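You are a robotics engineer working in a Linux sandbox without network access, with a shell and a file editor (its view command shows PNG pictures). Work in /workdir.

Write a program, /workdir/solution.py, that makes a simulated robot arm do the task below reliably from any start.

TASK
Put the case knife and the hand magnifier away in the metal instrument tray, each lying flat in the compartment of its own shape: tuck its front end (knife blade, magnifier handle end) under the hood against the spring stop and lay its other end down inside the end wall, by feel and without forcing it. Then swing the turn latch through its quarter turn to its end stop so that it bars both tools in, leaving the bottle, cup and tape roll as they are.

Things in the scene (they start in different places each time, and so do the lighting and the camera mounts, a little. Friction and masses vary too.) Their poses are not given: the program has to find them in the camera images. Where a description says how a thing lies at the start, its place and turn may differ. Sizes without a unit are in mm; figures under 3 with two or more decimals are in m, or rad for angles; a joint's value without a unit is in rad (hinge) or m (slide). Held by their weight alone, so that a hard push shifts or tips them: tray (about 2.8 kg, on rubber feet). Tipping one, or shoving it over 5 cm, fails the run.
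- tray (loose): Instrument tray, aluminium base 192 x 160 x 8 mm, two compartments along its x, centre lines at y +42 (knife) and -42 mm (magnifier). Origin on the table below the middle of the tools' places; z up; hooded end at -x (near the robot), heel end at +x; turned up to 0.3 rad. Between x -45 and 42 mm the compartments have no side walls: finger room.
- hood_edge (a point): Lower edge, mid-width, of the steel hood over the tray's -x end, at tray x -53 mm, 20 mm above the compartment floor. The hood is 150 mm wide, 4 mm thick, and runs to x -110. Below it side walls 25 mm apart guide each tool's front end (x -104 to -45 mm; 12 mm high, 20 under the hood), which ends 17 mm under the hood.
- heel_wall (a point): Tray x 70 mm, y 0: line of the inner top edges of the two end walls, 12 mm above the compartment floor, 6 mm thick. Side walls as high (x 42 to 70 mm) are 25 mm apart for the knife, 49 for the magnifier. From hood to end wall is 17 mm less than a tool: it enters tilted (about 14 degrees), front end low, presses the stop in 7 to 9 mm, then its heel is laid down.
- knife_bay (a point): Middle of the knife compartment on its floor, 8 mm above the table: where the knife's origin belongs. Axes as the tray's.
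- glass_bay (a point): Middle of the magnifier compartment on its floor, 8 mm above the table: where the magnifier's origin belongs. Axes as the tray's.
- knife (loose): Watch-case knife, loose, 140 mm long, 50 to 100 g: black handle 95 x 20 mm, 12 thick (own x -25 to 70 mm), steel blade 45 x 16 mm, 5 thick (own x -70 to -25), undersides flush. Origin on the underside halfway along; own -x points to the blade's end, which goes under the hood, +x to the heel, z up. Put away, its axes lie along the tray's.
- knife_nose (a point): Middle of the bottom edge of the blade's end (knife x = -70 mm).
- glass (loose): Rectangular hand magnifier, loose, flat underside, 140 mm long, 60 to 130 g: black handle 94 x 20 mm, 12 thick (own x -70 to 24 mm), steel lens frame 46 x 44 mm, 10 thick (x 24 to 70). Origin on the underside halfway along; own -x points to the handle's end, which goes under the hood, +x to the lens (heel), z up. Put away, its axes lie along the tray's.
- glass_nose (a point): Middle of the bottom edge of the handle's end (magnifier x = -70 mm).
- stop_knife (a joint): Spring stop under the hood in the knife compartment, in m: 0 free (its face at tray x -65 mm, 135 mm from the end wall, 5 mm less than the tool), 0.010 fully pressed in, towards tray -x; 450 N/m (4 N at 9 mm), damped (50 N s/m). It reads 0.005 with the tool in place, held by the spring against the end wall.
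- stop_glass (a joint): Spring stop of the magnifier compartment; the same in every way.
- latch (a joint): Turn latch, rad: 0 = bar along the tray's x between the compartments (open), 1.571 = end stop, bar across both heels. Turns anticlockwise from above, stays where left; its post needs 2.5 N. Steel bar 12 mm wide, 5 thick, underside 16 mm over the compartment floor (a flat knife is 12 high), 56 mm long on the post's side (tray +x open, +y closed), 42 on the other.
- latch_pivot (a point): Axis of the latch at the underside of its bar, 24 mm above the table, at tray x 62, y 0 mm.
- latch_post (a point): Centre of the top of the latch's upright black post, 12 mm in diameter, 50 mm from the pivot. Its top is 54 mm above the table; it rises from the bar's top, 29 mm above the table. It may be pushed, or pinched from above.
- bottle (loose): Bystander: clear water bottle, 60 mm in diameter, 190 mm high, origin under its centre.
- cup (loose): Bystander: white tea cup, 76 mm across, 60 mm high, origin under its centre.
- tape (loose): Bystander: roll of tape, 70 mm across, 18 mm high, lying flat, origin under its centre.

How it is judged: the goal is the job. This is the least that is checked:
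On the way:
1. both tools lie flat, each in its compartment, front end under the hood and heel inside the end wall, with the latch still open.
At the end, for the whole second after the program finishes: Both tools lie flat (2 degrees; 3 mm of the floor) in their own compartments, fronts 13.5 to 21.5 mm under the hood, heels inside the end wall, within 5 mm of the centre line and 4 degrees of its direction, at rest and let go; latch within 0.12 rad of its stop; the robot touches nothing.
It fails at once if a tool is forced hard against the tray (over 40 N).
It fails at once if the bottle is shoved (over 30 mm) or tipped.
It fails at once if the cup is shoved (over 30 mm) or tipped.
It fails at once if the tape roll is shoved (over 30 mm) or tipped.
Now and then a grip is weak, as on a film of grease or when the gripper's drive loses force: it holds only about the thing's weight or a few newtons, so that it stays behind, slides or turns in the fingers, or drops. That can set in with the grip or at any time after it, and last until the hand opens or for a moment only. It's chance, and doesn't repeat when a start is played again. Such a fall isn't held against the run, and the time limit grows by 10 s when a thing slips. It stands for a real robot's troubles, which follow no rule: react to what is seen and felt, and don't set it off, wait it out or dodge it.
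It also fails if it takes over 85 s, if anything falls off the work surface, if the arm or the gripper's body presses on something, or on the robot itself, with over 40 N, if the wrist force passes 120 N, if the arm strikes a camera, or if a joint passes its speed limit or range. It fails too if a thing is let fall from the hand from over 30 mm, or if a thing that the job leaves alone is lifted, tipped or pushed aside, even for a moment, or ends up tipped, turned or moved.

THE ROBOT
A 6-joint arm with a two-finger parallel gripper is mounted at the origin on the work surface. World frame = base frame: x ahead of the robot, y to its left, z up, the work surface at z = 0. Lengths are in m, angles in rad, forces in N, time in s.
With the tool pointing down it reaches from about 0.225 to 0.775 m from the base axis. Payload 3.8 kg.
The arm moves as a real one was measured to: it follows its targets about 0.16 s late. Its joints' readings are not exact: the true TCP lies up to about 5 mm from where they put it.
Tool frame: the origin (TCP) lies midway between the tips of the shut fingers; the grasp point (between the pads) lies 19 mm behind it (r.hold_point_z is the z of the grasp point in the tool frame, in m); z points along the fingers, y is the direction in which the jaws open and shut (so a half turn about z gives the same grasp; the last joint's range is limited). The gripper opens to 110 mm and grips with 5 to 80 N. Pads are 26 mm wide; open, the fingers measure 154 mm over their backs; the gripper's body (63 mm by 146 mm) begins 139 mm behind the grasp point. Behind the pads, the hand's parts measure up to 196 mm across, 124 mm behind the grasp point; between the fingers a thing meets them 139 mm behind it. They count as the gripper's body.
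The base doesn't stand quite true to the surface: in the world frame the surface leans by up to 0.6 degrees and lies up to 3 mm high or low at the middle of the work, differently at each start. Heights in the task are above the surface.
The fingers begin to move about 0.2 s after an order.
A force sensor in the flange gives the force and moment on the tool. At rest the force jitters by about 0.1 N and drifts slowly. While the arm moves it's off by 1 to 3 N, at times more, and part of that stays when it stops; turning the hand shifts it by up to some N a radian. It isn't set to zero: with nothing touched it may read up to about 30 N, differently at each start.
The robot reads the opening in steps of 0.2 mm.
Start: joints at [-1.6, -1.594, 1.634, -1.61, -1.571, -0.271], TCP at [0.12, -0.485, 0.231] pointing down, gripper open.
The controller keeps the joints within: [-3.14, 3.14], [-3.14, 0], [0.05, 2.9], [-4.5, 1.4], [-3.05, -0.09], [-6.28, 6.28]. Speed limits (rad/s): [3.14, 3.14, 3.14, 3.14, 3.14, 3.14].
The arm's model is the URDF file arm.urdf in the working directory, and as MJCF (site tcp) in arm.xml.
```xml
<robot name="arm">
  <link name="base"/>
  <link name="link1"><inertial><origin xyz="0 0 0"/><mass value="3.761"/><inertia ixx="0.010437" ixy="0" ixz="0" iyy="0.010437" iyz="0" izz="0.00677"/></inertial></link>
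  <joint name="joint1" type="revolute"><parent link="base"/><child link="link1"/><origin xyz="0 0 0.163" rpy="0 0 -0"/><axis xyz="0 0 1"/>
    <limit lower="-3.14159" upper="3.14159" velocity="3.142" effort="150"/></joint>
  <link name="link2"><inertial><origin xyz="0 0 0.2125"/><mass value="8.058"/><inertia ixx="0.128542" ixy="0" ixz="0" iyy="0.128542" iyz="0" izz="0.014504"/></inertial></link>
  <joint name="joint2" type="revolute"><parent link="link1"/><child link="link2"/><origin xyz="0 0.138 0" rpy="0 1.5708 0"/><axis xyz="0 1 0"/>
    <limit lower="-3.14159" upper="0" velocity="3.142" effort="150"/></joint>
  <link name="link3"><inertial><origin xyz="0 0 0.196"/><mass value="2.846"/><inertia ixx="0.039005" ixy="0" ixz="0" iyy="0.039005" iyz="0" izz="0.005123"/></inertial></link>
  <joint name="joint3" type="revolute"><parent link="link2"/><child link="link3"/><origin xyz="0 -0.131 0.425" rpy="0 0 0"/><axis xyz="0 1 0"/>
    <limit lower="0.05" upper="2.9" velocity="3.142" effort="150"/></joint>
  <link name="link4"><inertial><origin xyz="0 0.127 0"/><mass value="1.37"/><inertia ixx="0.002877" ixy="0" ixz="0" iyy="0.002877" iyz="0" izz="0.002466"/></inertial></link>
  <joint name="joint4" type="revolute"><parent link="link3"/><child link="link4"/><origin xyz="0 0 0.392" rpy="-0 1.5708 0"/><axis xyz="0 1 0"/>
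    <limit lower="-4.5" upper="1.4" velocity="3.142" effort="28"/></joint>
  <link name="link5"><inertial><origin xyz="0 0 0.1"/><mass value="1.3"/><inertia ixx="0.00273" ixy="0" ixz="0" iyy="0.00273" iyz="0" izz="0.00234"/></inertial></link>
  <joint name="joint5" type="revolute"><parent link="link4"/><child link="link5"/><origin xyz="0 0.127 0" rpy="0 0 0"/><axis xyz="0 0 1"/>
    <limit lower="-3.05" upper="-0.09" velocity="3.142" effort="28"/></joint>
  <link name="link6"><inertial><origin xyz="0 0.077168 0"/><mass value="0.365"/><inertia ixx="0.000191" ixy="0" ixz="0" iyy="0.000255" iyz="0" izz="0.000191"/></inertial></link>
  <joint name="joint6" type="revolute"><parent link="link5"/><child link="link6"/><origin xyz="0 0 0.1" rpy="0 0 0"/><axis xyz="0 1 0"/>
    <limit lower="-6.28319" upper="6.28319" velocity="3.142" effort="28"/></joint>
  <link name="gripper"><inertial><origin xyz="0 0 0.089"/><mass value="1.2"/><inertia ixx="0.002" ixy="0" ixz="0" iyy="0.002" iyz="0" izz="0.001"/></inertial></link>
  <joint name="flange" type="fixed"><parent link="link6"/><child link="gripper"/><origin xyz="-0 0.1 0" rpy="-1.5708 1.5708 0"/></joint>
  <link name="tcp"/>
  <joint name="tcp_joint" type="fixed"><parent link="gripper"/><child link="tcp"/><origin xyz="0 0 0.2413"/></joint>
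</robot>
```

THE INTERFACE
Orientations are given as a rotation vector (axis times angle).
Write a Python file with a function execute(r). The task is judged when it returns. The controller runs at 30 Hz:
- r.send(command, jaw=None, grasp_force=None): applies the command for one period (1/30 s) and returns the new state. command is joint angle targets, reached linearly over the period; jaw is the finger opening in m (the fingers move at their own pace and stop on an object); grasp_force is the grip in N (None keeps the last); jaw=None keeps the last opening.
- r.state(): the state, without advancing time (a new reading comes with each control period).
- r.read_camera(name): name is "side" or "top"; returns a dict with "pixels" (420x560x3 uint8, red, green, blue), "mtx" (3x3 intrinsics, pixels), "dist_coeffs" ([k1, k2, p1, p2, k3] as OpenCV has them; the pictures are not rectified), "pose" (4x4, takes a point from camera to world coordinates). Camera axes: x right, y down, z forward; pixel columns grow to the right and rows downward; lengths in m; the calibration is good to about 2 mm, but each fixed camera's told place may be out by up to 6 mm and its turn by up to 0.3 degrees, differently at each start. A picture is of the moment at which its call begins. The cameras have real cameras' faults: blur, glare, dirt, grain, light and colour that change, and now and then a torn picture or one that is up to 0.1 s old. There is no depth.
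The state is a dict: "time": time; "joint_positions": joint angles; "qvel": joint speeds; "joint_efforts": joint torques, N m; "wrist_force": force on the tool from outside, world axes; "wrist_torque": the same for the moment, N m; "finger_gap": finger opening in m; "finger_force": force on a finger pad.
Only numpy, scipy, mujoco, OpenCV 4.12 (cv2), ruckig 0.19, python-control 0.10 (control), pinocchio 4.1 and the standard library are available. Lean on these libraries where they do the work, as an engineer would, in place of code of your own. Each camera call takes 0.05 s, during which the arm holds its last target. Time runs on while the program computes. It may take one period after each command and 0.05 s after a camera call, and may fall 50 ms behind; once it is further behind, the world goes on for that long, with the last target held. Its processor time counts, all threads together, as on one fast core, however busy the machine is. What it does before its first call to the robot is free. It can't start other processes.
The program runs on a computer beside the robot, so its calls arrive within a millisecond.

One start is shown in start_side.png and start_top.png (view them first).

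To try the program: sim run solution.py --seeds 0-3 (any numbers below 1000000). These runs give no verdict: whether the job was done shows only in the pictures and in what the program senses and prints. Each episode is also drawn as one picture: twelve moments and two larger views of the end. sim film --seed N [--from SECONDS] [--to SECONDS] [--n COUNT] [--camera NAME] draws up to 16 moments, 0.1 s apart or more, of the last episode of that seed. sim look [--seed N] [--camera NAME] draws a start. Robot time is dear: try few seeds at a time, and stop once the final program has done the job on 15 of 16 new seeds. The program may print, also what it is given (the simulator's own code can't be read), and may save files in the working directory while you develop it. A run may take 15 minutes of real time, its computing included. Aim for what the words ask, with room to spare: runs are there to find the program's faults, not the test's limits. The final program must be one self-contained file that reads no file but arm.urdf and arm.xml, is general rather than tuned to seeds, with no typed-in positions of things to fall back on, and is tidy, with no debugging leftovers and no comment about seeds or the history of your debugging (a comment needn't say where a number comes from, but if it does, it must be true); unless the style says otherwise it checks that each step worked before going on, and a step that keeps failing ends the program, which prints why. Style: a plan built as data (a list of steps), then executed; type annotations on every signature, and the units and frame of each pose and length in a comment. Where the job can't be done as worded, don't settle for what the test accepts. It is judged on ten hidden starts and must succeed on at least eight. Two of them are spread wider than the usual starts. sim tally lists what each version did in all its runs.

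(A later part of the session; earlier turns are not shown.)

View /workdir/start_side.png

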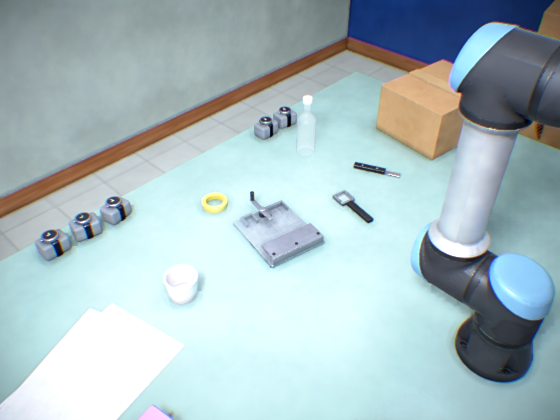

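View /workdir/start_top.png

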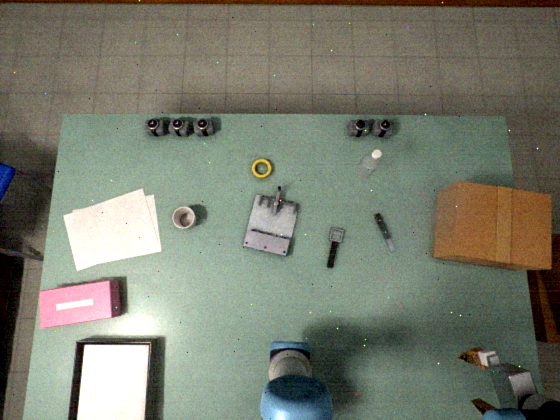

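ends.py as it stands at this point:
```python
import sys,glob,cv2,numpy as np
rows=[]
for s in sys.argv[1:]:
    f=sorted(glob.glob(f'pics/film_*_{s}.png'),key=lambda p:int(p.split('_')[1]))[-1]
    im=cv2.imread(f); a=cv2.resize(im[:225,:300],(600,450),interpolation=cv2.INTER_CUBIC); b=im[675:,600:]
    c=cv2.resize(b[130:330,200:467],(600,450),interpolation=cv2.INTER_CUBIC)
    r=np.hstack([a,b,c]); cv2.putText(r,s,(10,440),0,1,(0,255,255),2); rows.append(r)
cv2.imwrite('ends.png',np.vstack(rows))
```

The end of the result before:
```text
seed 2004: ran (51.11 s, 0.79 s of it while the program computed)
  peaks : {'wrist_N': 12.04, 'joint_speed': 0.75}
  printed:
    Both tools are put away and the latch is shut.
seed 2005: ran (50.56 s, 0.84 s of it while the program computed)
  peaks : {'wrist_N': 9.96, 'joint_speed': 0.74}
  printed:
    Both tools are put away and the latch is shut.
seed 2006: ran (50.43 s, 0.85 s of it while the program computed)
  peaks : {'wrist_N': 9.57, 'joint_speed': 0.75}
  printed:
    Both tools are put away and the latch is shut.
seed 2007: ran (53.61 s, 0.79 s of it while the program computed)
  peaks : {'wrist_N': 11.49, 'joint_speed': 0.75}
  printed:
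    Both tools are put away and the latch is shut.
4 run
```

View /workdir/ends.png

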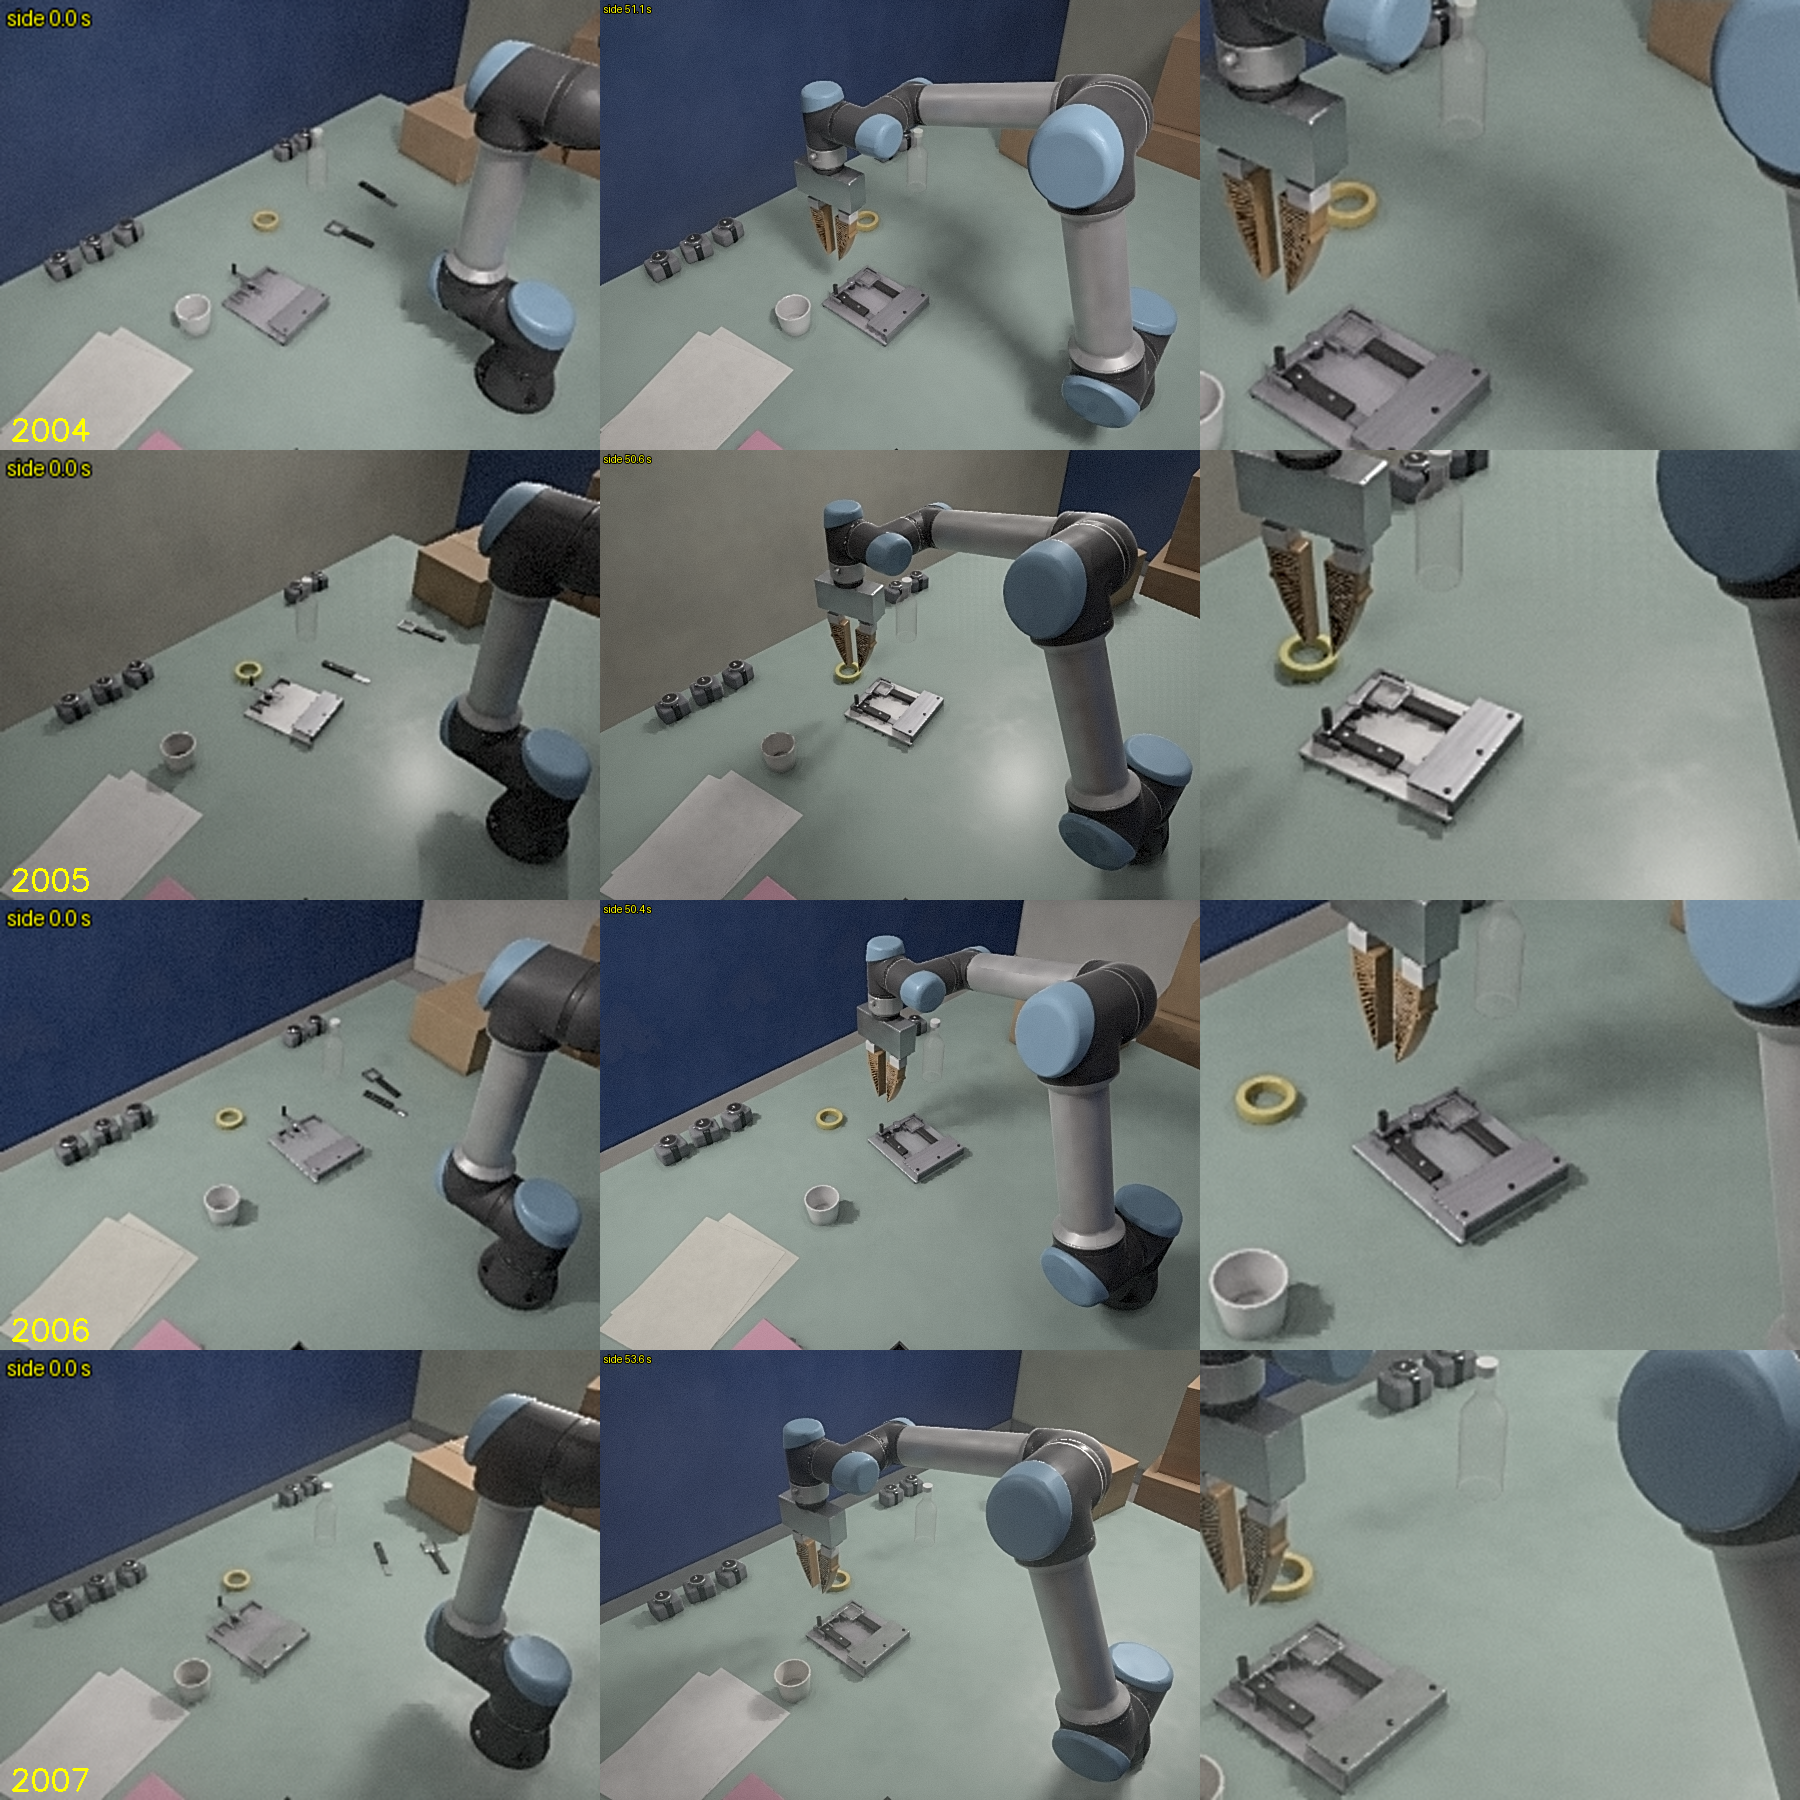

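```bash
cd /workdir && sim run solution.py --seeds 2008-2011 | sed 's/(forces smoothed.*limit)//' | grep -v drawn; python3 ends.py 2008 2009 2010 2011
```

View /workdir/ends.png

```text
seed 2008: ran (50.36 s, 0.78 s of it while the program computed)
  peaks : {'wrist_N': 11.78, 'joint_speed': 0.76}
  printed:
    Both tools are put away and the latch is shut.
seed 2009: ran (49.74 s, 0.72 s of it while the program computed)
  peaks : {'wrist_N': 12.6, 'joint_speed': 0.75}
  printed:
    Both tools are put away and the latch is shut.
seed 2010: ran (50.33 s, 0.75 s of it while the program computed)
  peaks : {'wrist_N': 10.26, 'joint_speed': 0.75}
  printed:
    Both tools are put away and the latch is shut.
seed 2011: ran (50.05 s, 0.77 s of it while the program computed)
  peaks : {'wrist_N': 9.98, 'joint_speed': 0.75}
  printed:
    Both tools are put away and the latch is shut.
4 run
```

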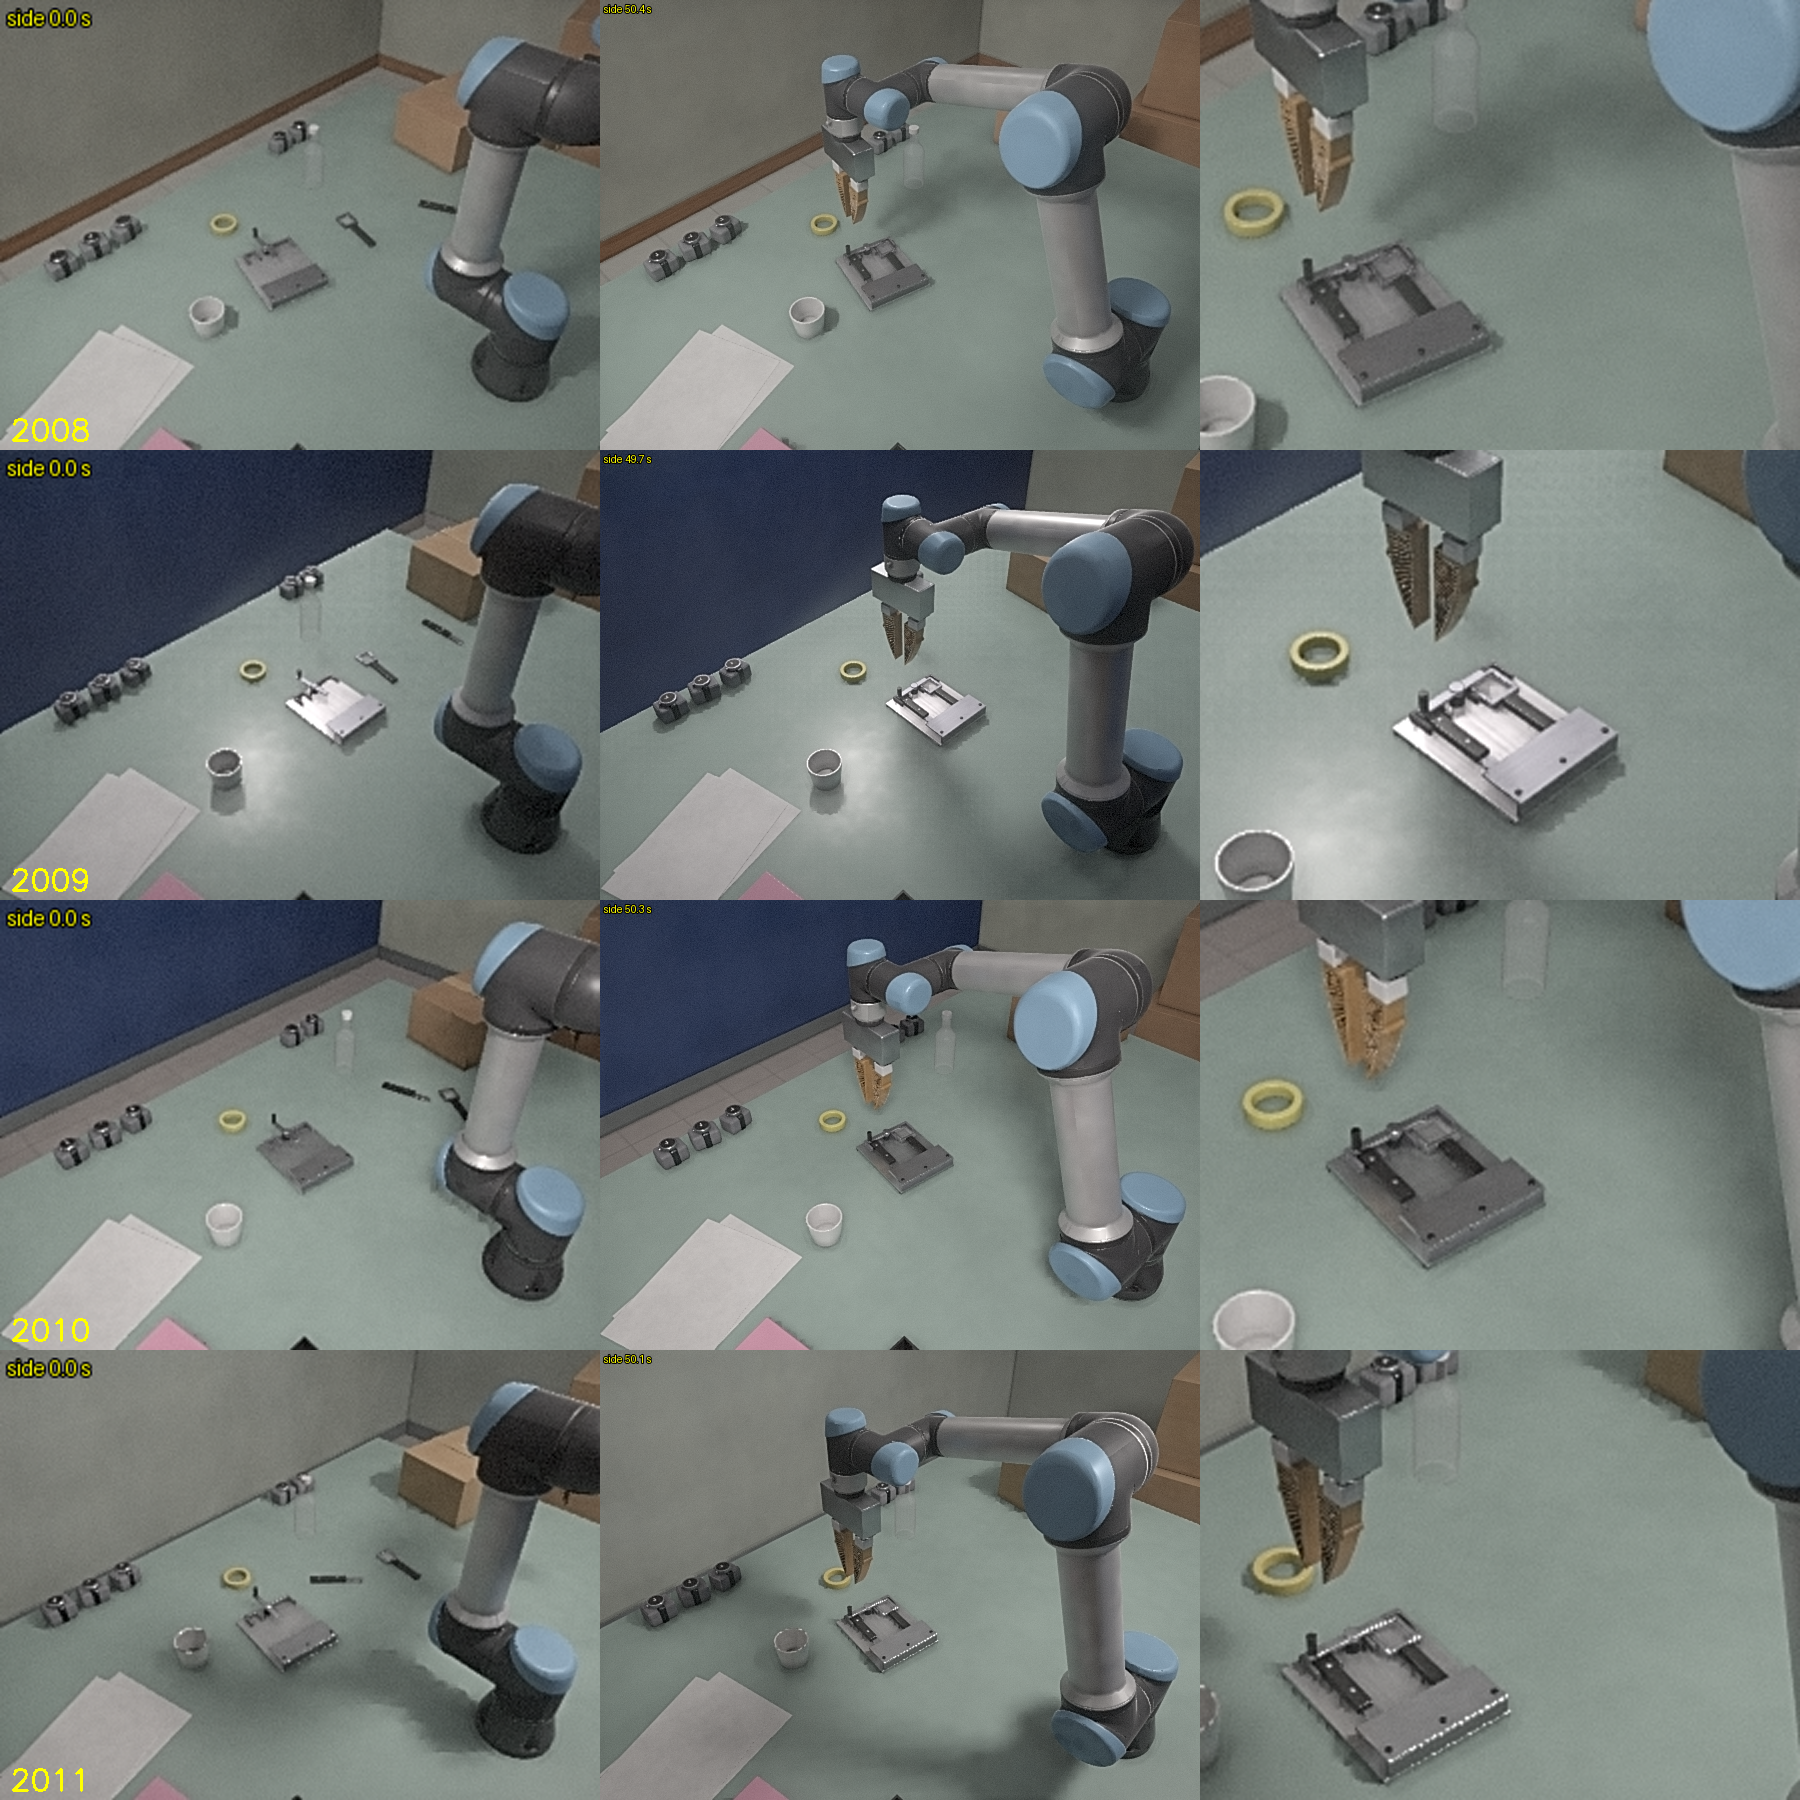

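```bash
cd /workdir && sim run solution.py --seeds 2012-2015 | sed 's/(forces smoothed.*limit)//' | grep -v drawn; python3 ends.py 2012 2013 2014 2015; sim film --seed 2009 --camera top --n 4
```

View /workdir/ends.png

```text
seed 2012: ran (48.34 s, 0.89 s of it while the program computed)
  peaks : {'wrist_N': 11.58, 'joint_speed': 0.75}
  printed:
    Both tools are put away and the latch is shut.
seed 2013: ran (60.08 s, 2.46 s of it while the program computed)
  peaks : {'wrist_N': 11.13, 'joint_speed': 0.74}
  printed:
    Could not carry the magnifier to its compartment: the tool slipped out of the fingers.
    Both tools are put away and the latch is shut.
seed 2014: ran (51.08 s, 0.87 s of it while the program computed)
  peaks : {'wrist_N': 12.19, 'joint_speed': 0.75}
  printed:
    Both tools are put away and the latch is shut.
seed 2015: ran (49.06 s, 0.84 s of it while the program computed)
  peaks : {'wrist_N': 9.09, 'joint_speed': 0.74}
  printed:
    Both tools are put away and the latch is shut.
4 run
picture: /workdir/pics/part_3_2009.png
```

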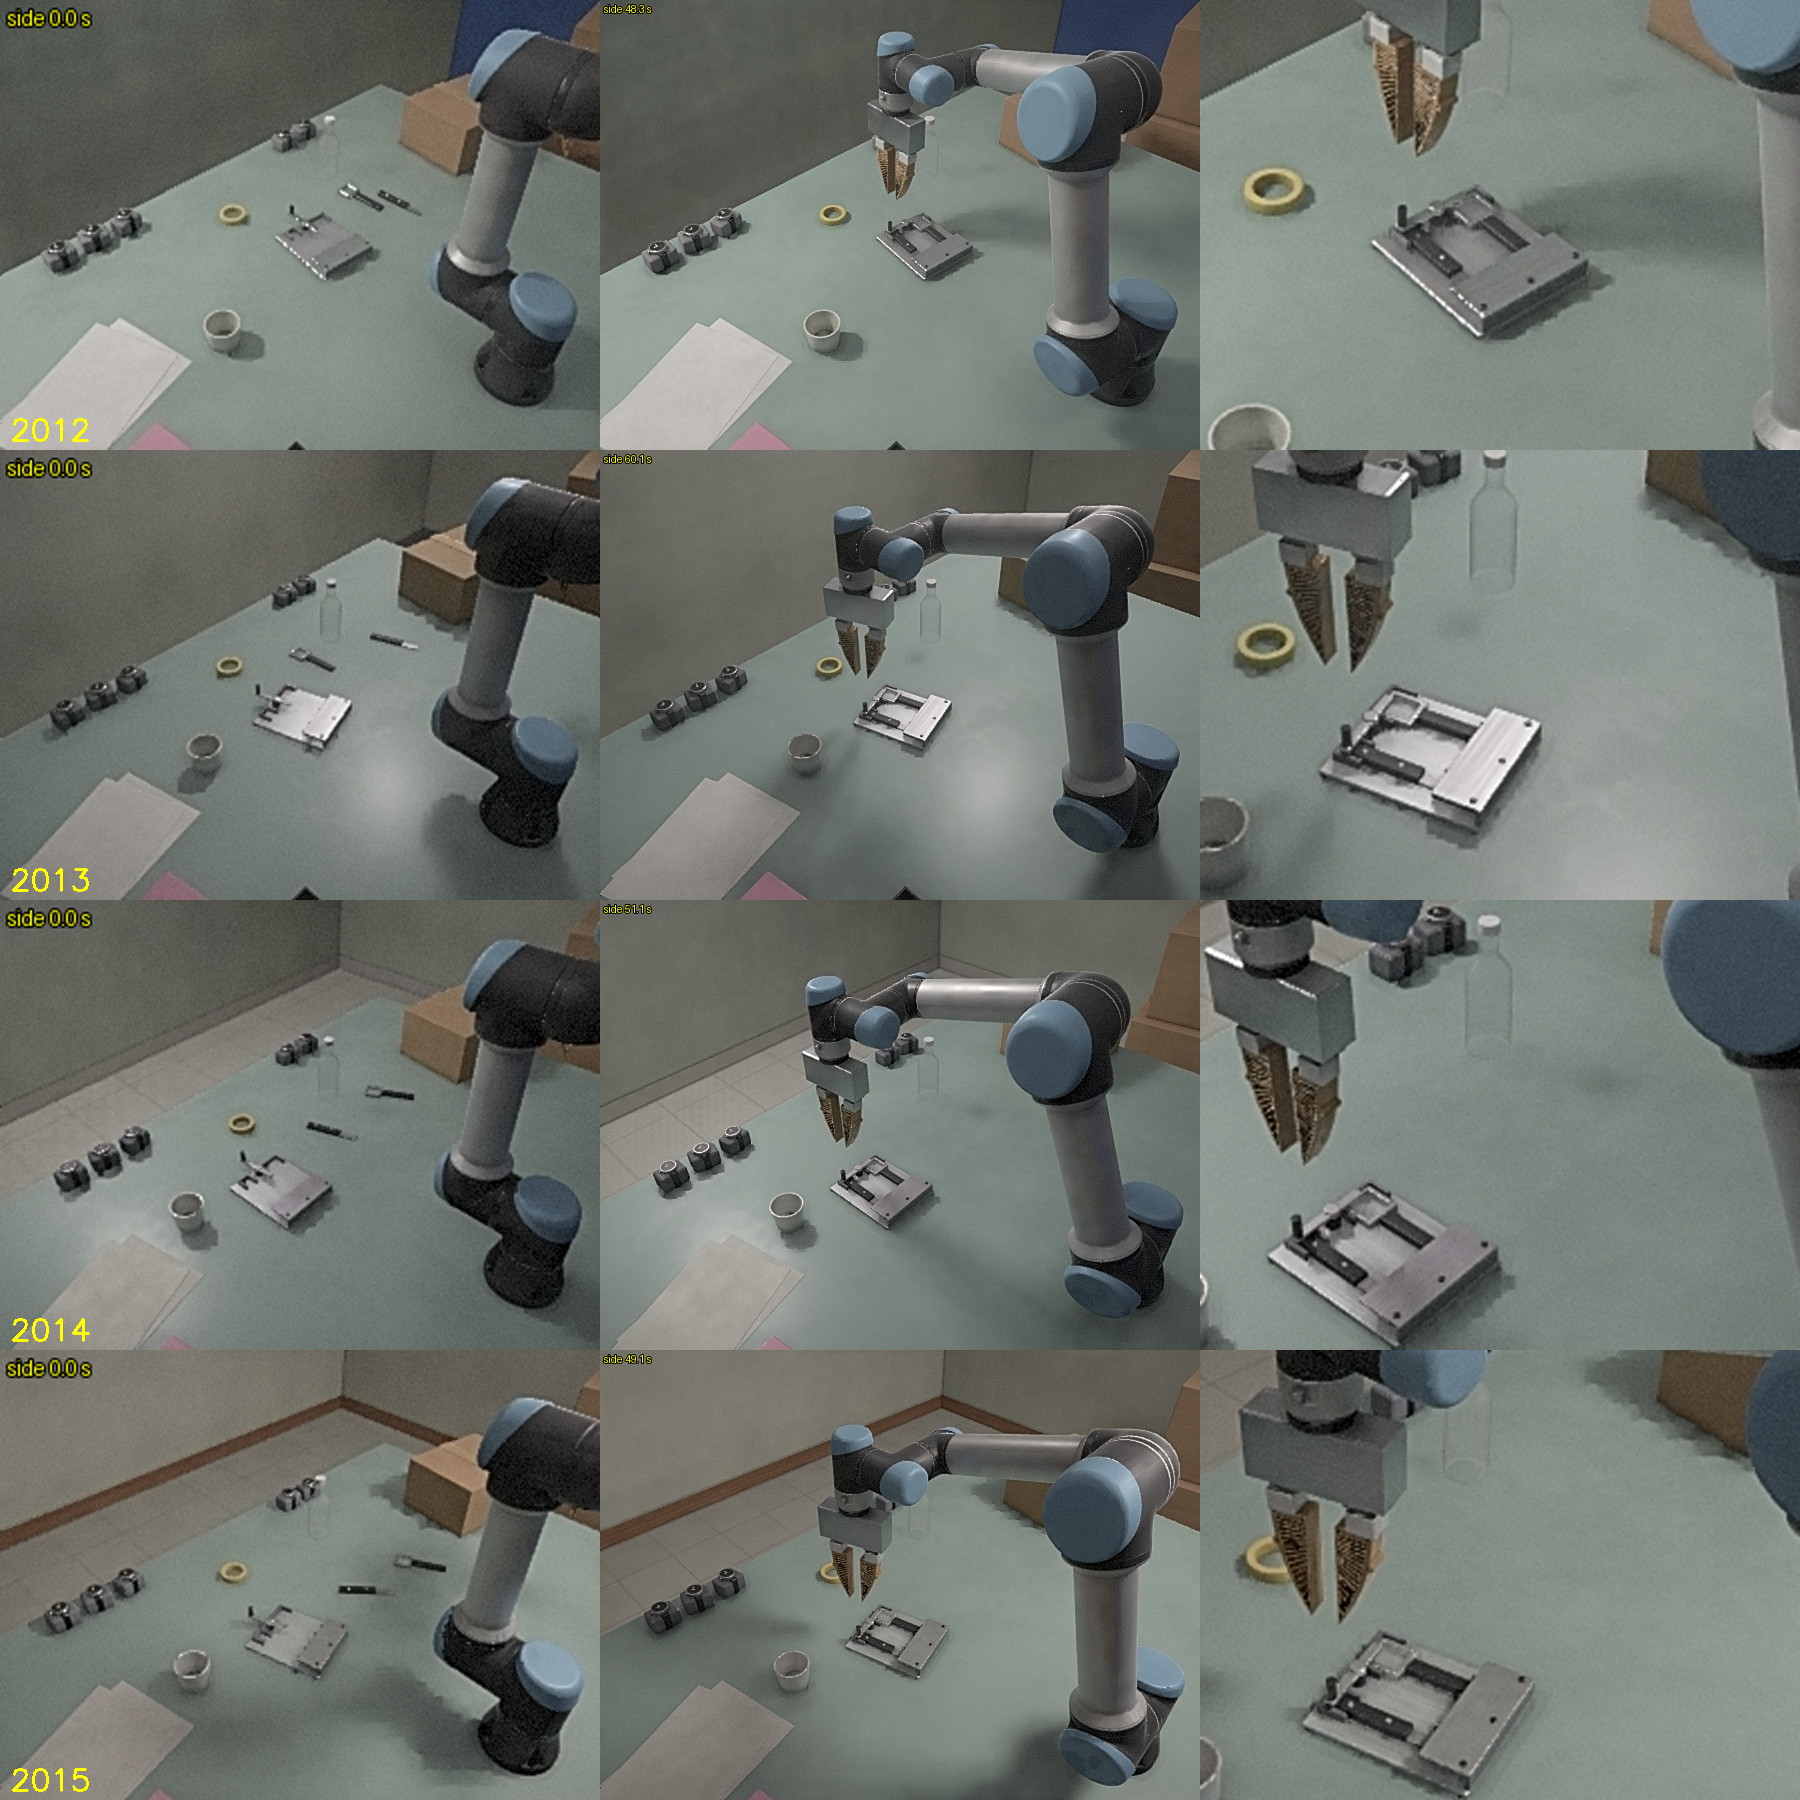

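View /workdir/pics/part_3_2009.png

```bash
cd /workdir && sim film --seed 2002 --from 15 --to 21 --n 12; sim film --seed 2013 --from 30 --to 37 --n 12; python3 - <<'E'
import cv2,glob,numpy as np,ast
fs=[sorted(glob.glob(f'pics/part_*_{s}.png'))[-1] for s in (2002,2013)]
ims=[cv2.imread(f) for f in fs]; print([i.shape for i in ims]); cv2.imwrite('slips.png',np.vstack(ims))
t=ast.parse(open('solution.py').read())
for n in ast.walk(t):
    if isinstance(n,ast.FunctionDef):
        if n.returns is None or any(a.annotation is None and a.arg!='self' for a in n.args.args+n.args.kwonlyargs): print('unannotated',n.name)
import re; s=open('solution.py').read()
names={n.name for n in ast.walk(t) if isinstance(n,(ast.FunctionDef,ast.ClassDef))}|set(re.findall(r'\b[A-Z][A-Z_]{2,}\b',s))
print([n for n in names if len(re.findall(r'\b'+n+r'\b',s))<2])
E
md5sum solution.py; sim tally | tail -40
```

View /workdir/slips.png

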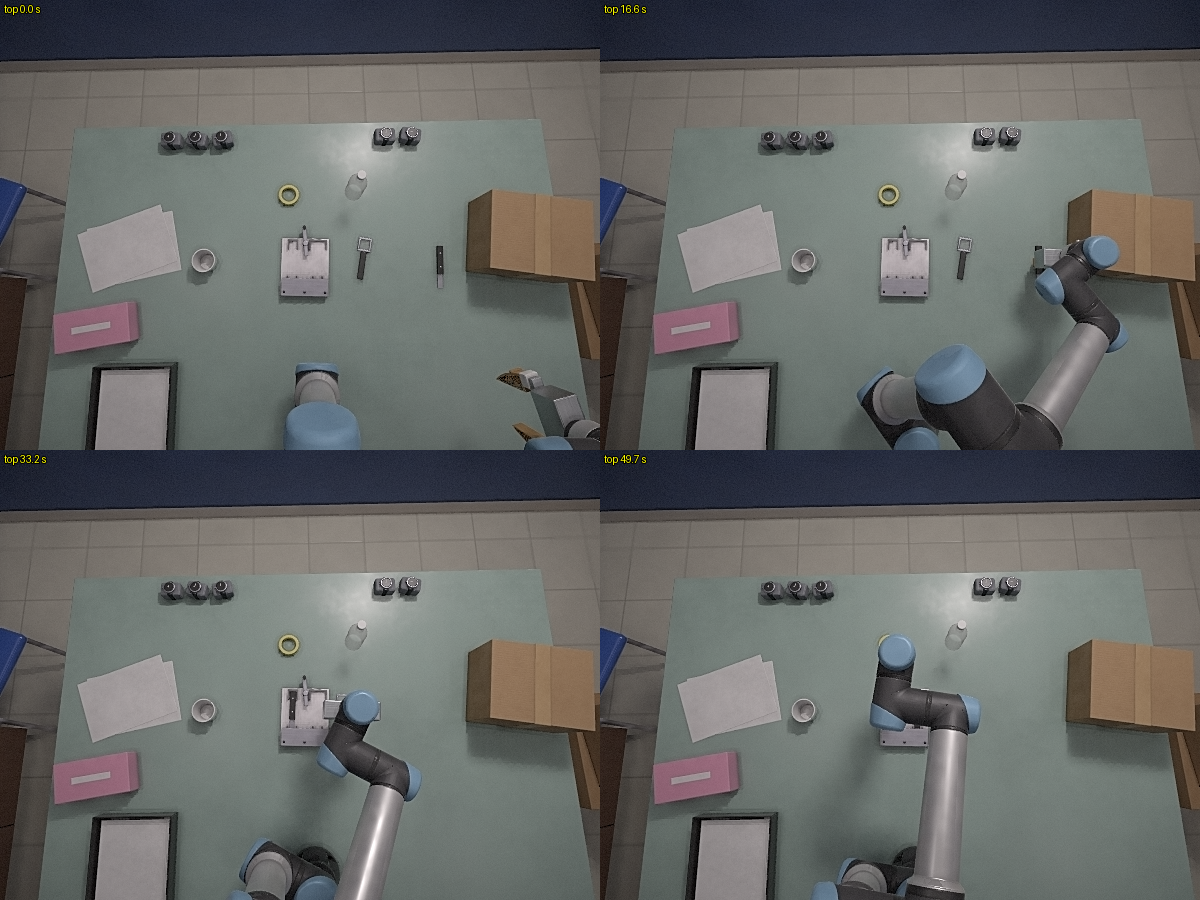

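```text
picture: /workdir/pics/part_4_2002.png
picture: /workdir/pics/part_5_2013.png
[(675, 1200, 3), (675, 1200, 3)]
['MORPH_ELLIPSE', 'execute', 'INTER_LINEAR', 'BORDER_REPLICATE', 'INTER_AREA']
e3cbf6ec34c8df8fe8a46e251b249e80  solution.py
versions 1-3: 15 runs
version 4, t.py: 1 runs, on seeds 0; peak wrist force 20 N, highest fall 0 mm, largest shift of a thing to be left alone 0 mm
version 5, t.py: 2 runs, on seeds 0-1; peak wrist force 13 N, highest fall 0 mm, largest shift of a thing to be left alone 0 mm
version 6, t.py: 5 runs, on seeds 1-5; peak wrist force 14 N, highest fall 26 mm, largest shift of a thing to be left alone 0 mm
version 7, t.py: 6 runs, on seeds 3,6-9,11; peak wrist force 13 N, highest fall 0 mm, largest shift of a thing to be left alone 26 mm
version 8, t.py: 4 runs, on seeds 0-3; peak wrist force 15 N, highest fall 12 mm, largest shift of a thing to be left alone 0 mm
version 9, t.py: 4 runs, on seeds 1-2,6,9; peak wrist force 13 N, highest fall 14 mm, largest shift of a thing to be left alone 0 mm
version 10, t.py: 6 runs, on seeds 100-105; peak wrist force 48 N, highest fall 0 mm, largest shift of a thing to be left alone 0 mm
version 11, grab.py: 36 runs, on seeds 200-234,1001; peak wrist force 0 N, highest fall 0 mm, largest shift of a thing to be left alone 0 mm
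version 12, t.py: 4 runs, on seeds 2,7-8,102; peak wrist force 22 N, highest fall 10 mm, largest shift of a thing to be left alone 0 mm
version 13, solution.py: 8 runs, on seeds 1000-1007; peak wrist force 16 N, highest fall 1 mm, largest shift of a thing to be left alone 23 mm
version 14, solution.py as it stands: 17 runs, on seeds 1001,2000-2015; peak wrist force 13 N, highest fall 0 mm, largest shift of a thing to be left alone 0 mm
version 15, t.py: 1 runs, on seeds 7; peak wrist force 10 N, highest fall 14 mm, largest shift of a thing to be left alone 0 mm
```

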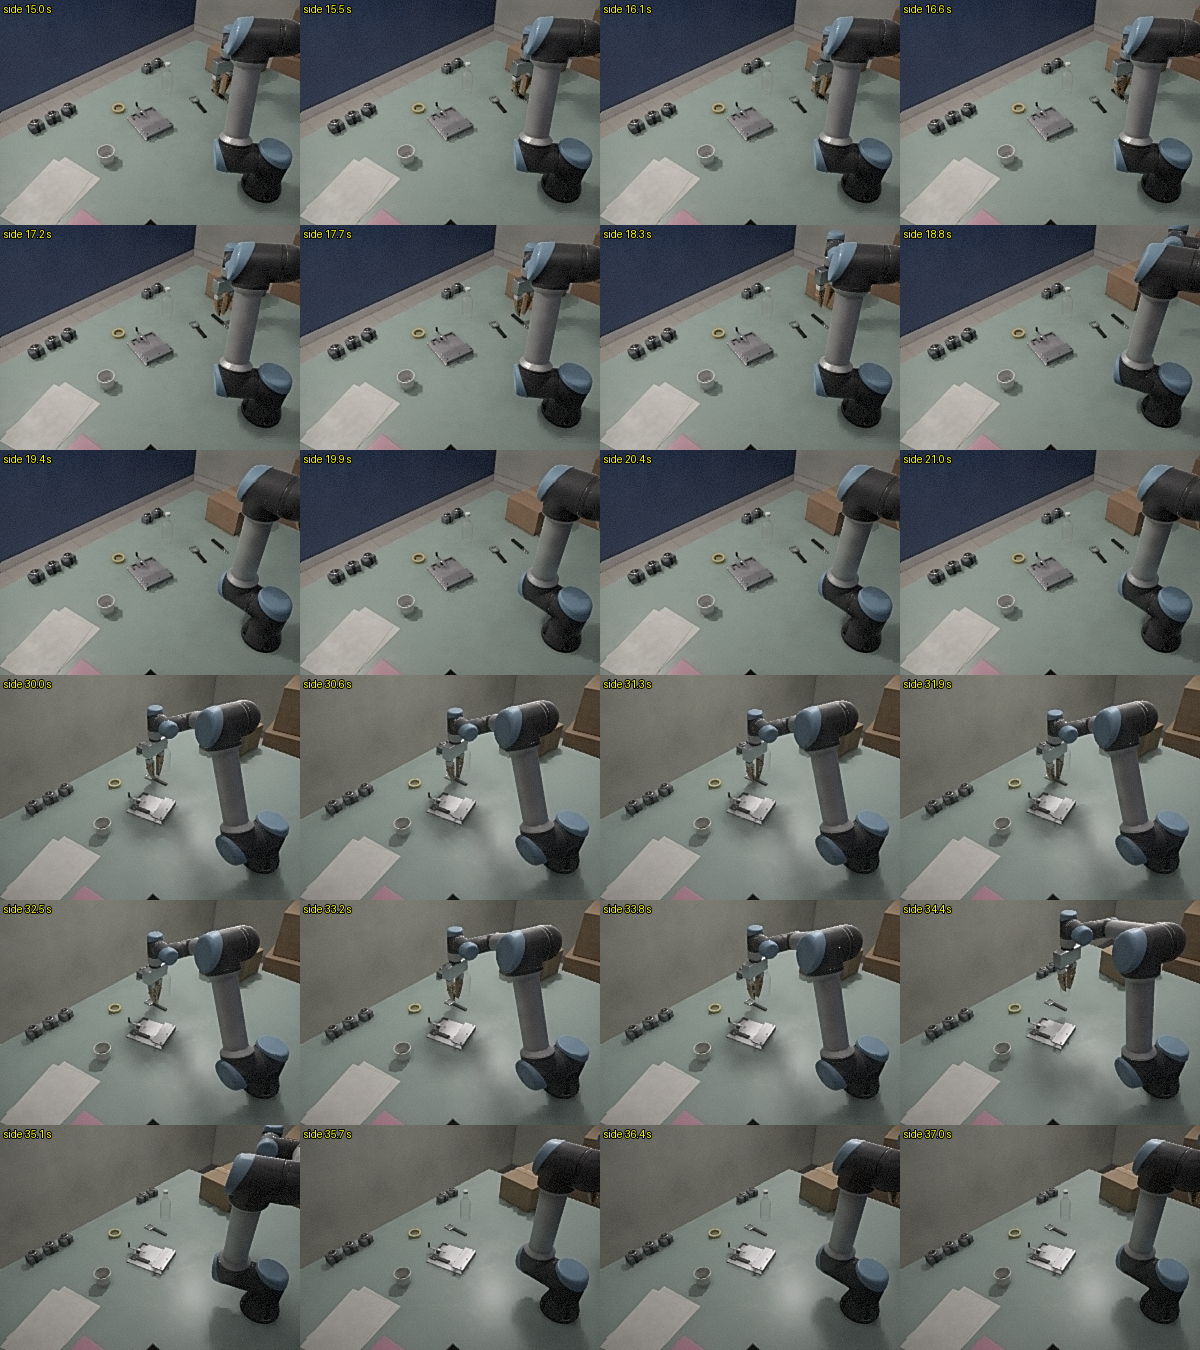

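```bash
cd /workdir && ls pics/film_*_100[0-7].png; python3 - <<'E'
import cv2,glob,numpy as np
rows=[]
for s in range(1000,1008):
    f=sorted(glob.glob(f'pics/film_*_{s}.png'),key=lambda p:int(p.split('_')[1]))[0]
    im=cv2.imread(f); a=cv2.resize(im[:225,:300],(600,450),interpolation=cv2.INTER_CUBIC); b=im[675:,600:]
    r=np.hstack([a[90:370,130:430],b[90:370,130:430],im[675:,:600][110:390,150:450]]).copy(); cv2.putText(r,str(s),(5,272),0,.8,(0,255,255),2); rows.append(r)
cv2.imwrite('ends.png',np.hstack([np.vstack(rows[:4]),np.vstack(rows[4:])]))
E
```

View /workdir/ends.png

```text
pics/film_90_1000.png
pics/film_90_1001.png
pics/film_90_1002.png
pics/film_90_1003.png
pics/film_90_1004.png
pics/film_90_1005.png
pics/film_90_1006.png
pics/film_90_1007.png
pics/film_92_1001.png
```

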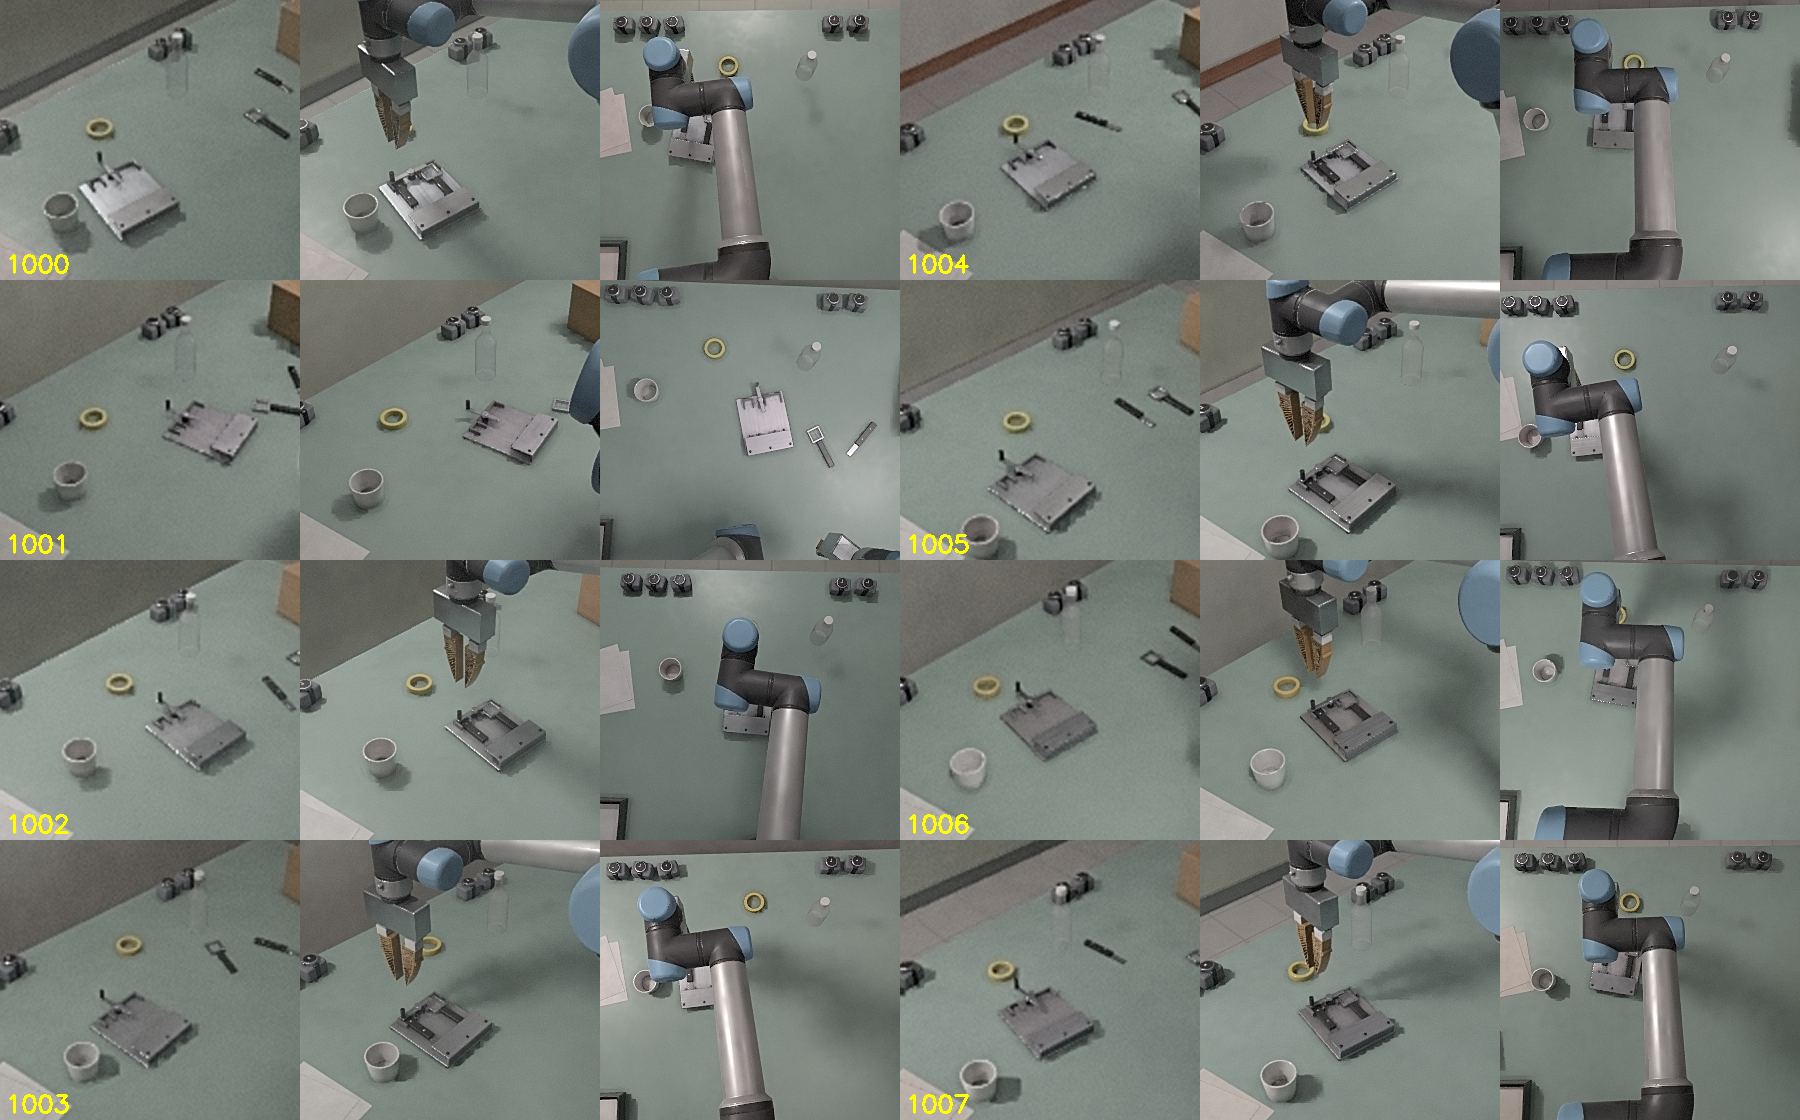

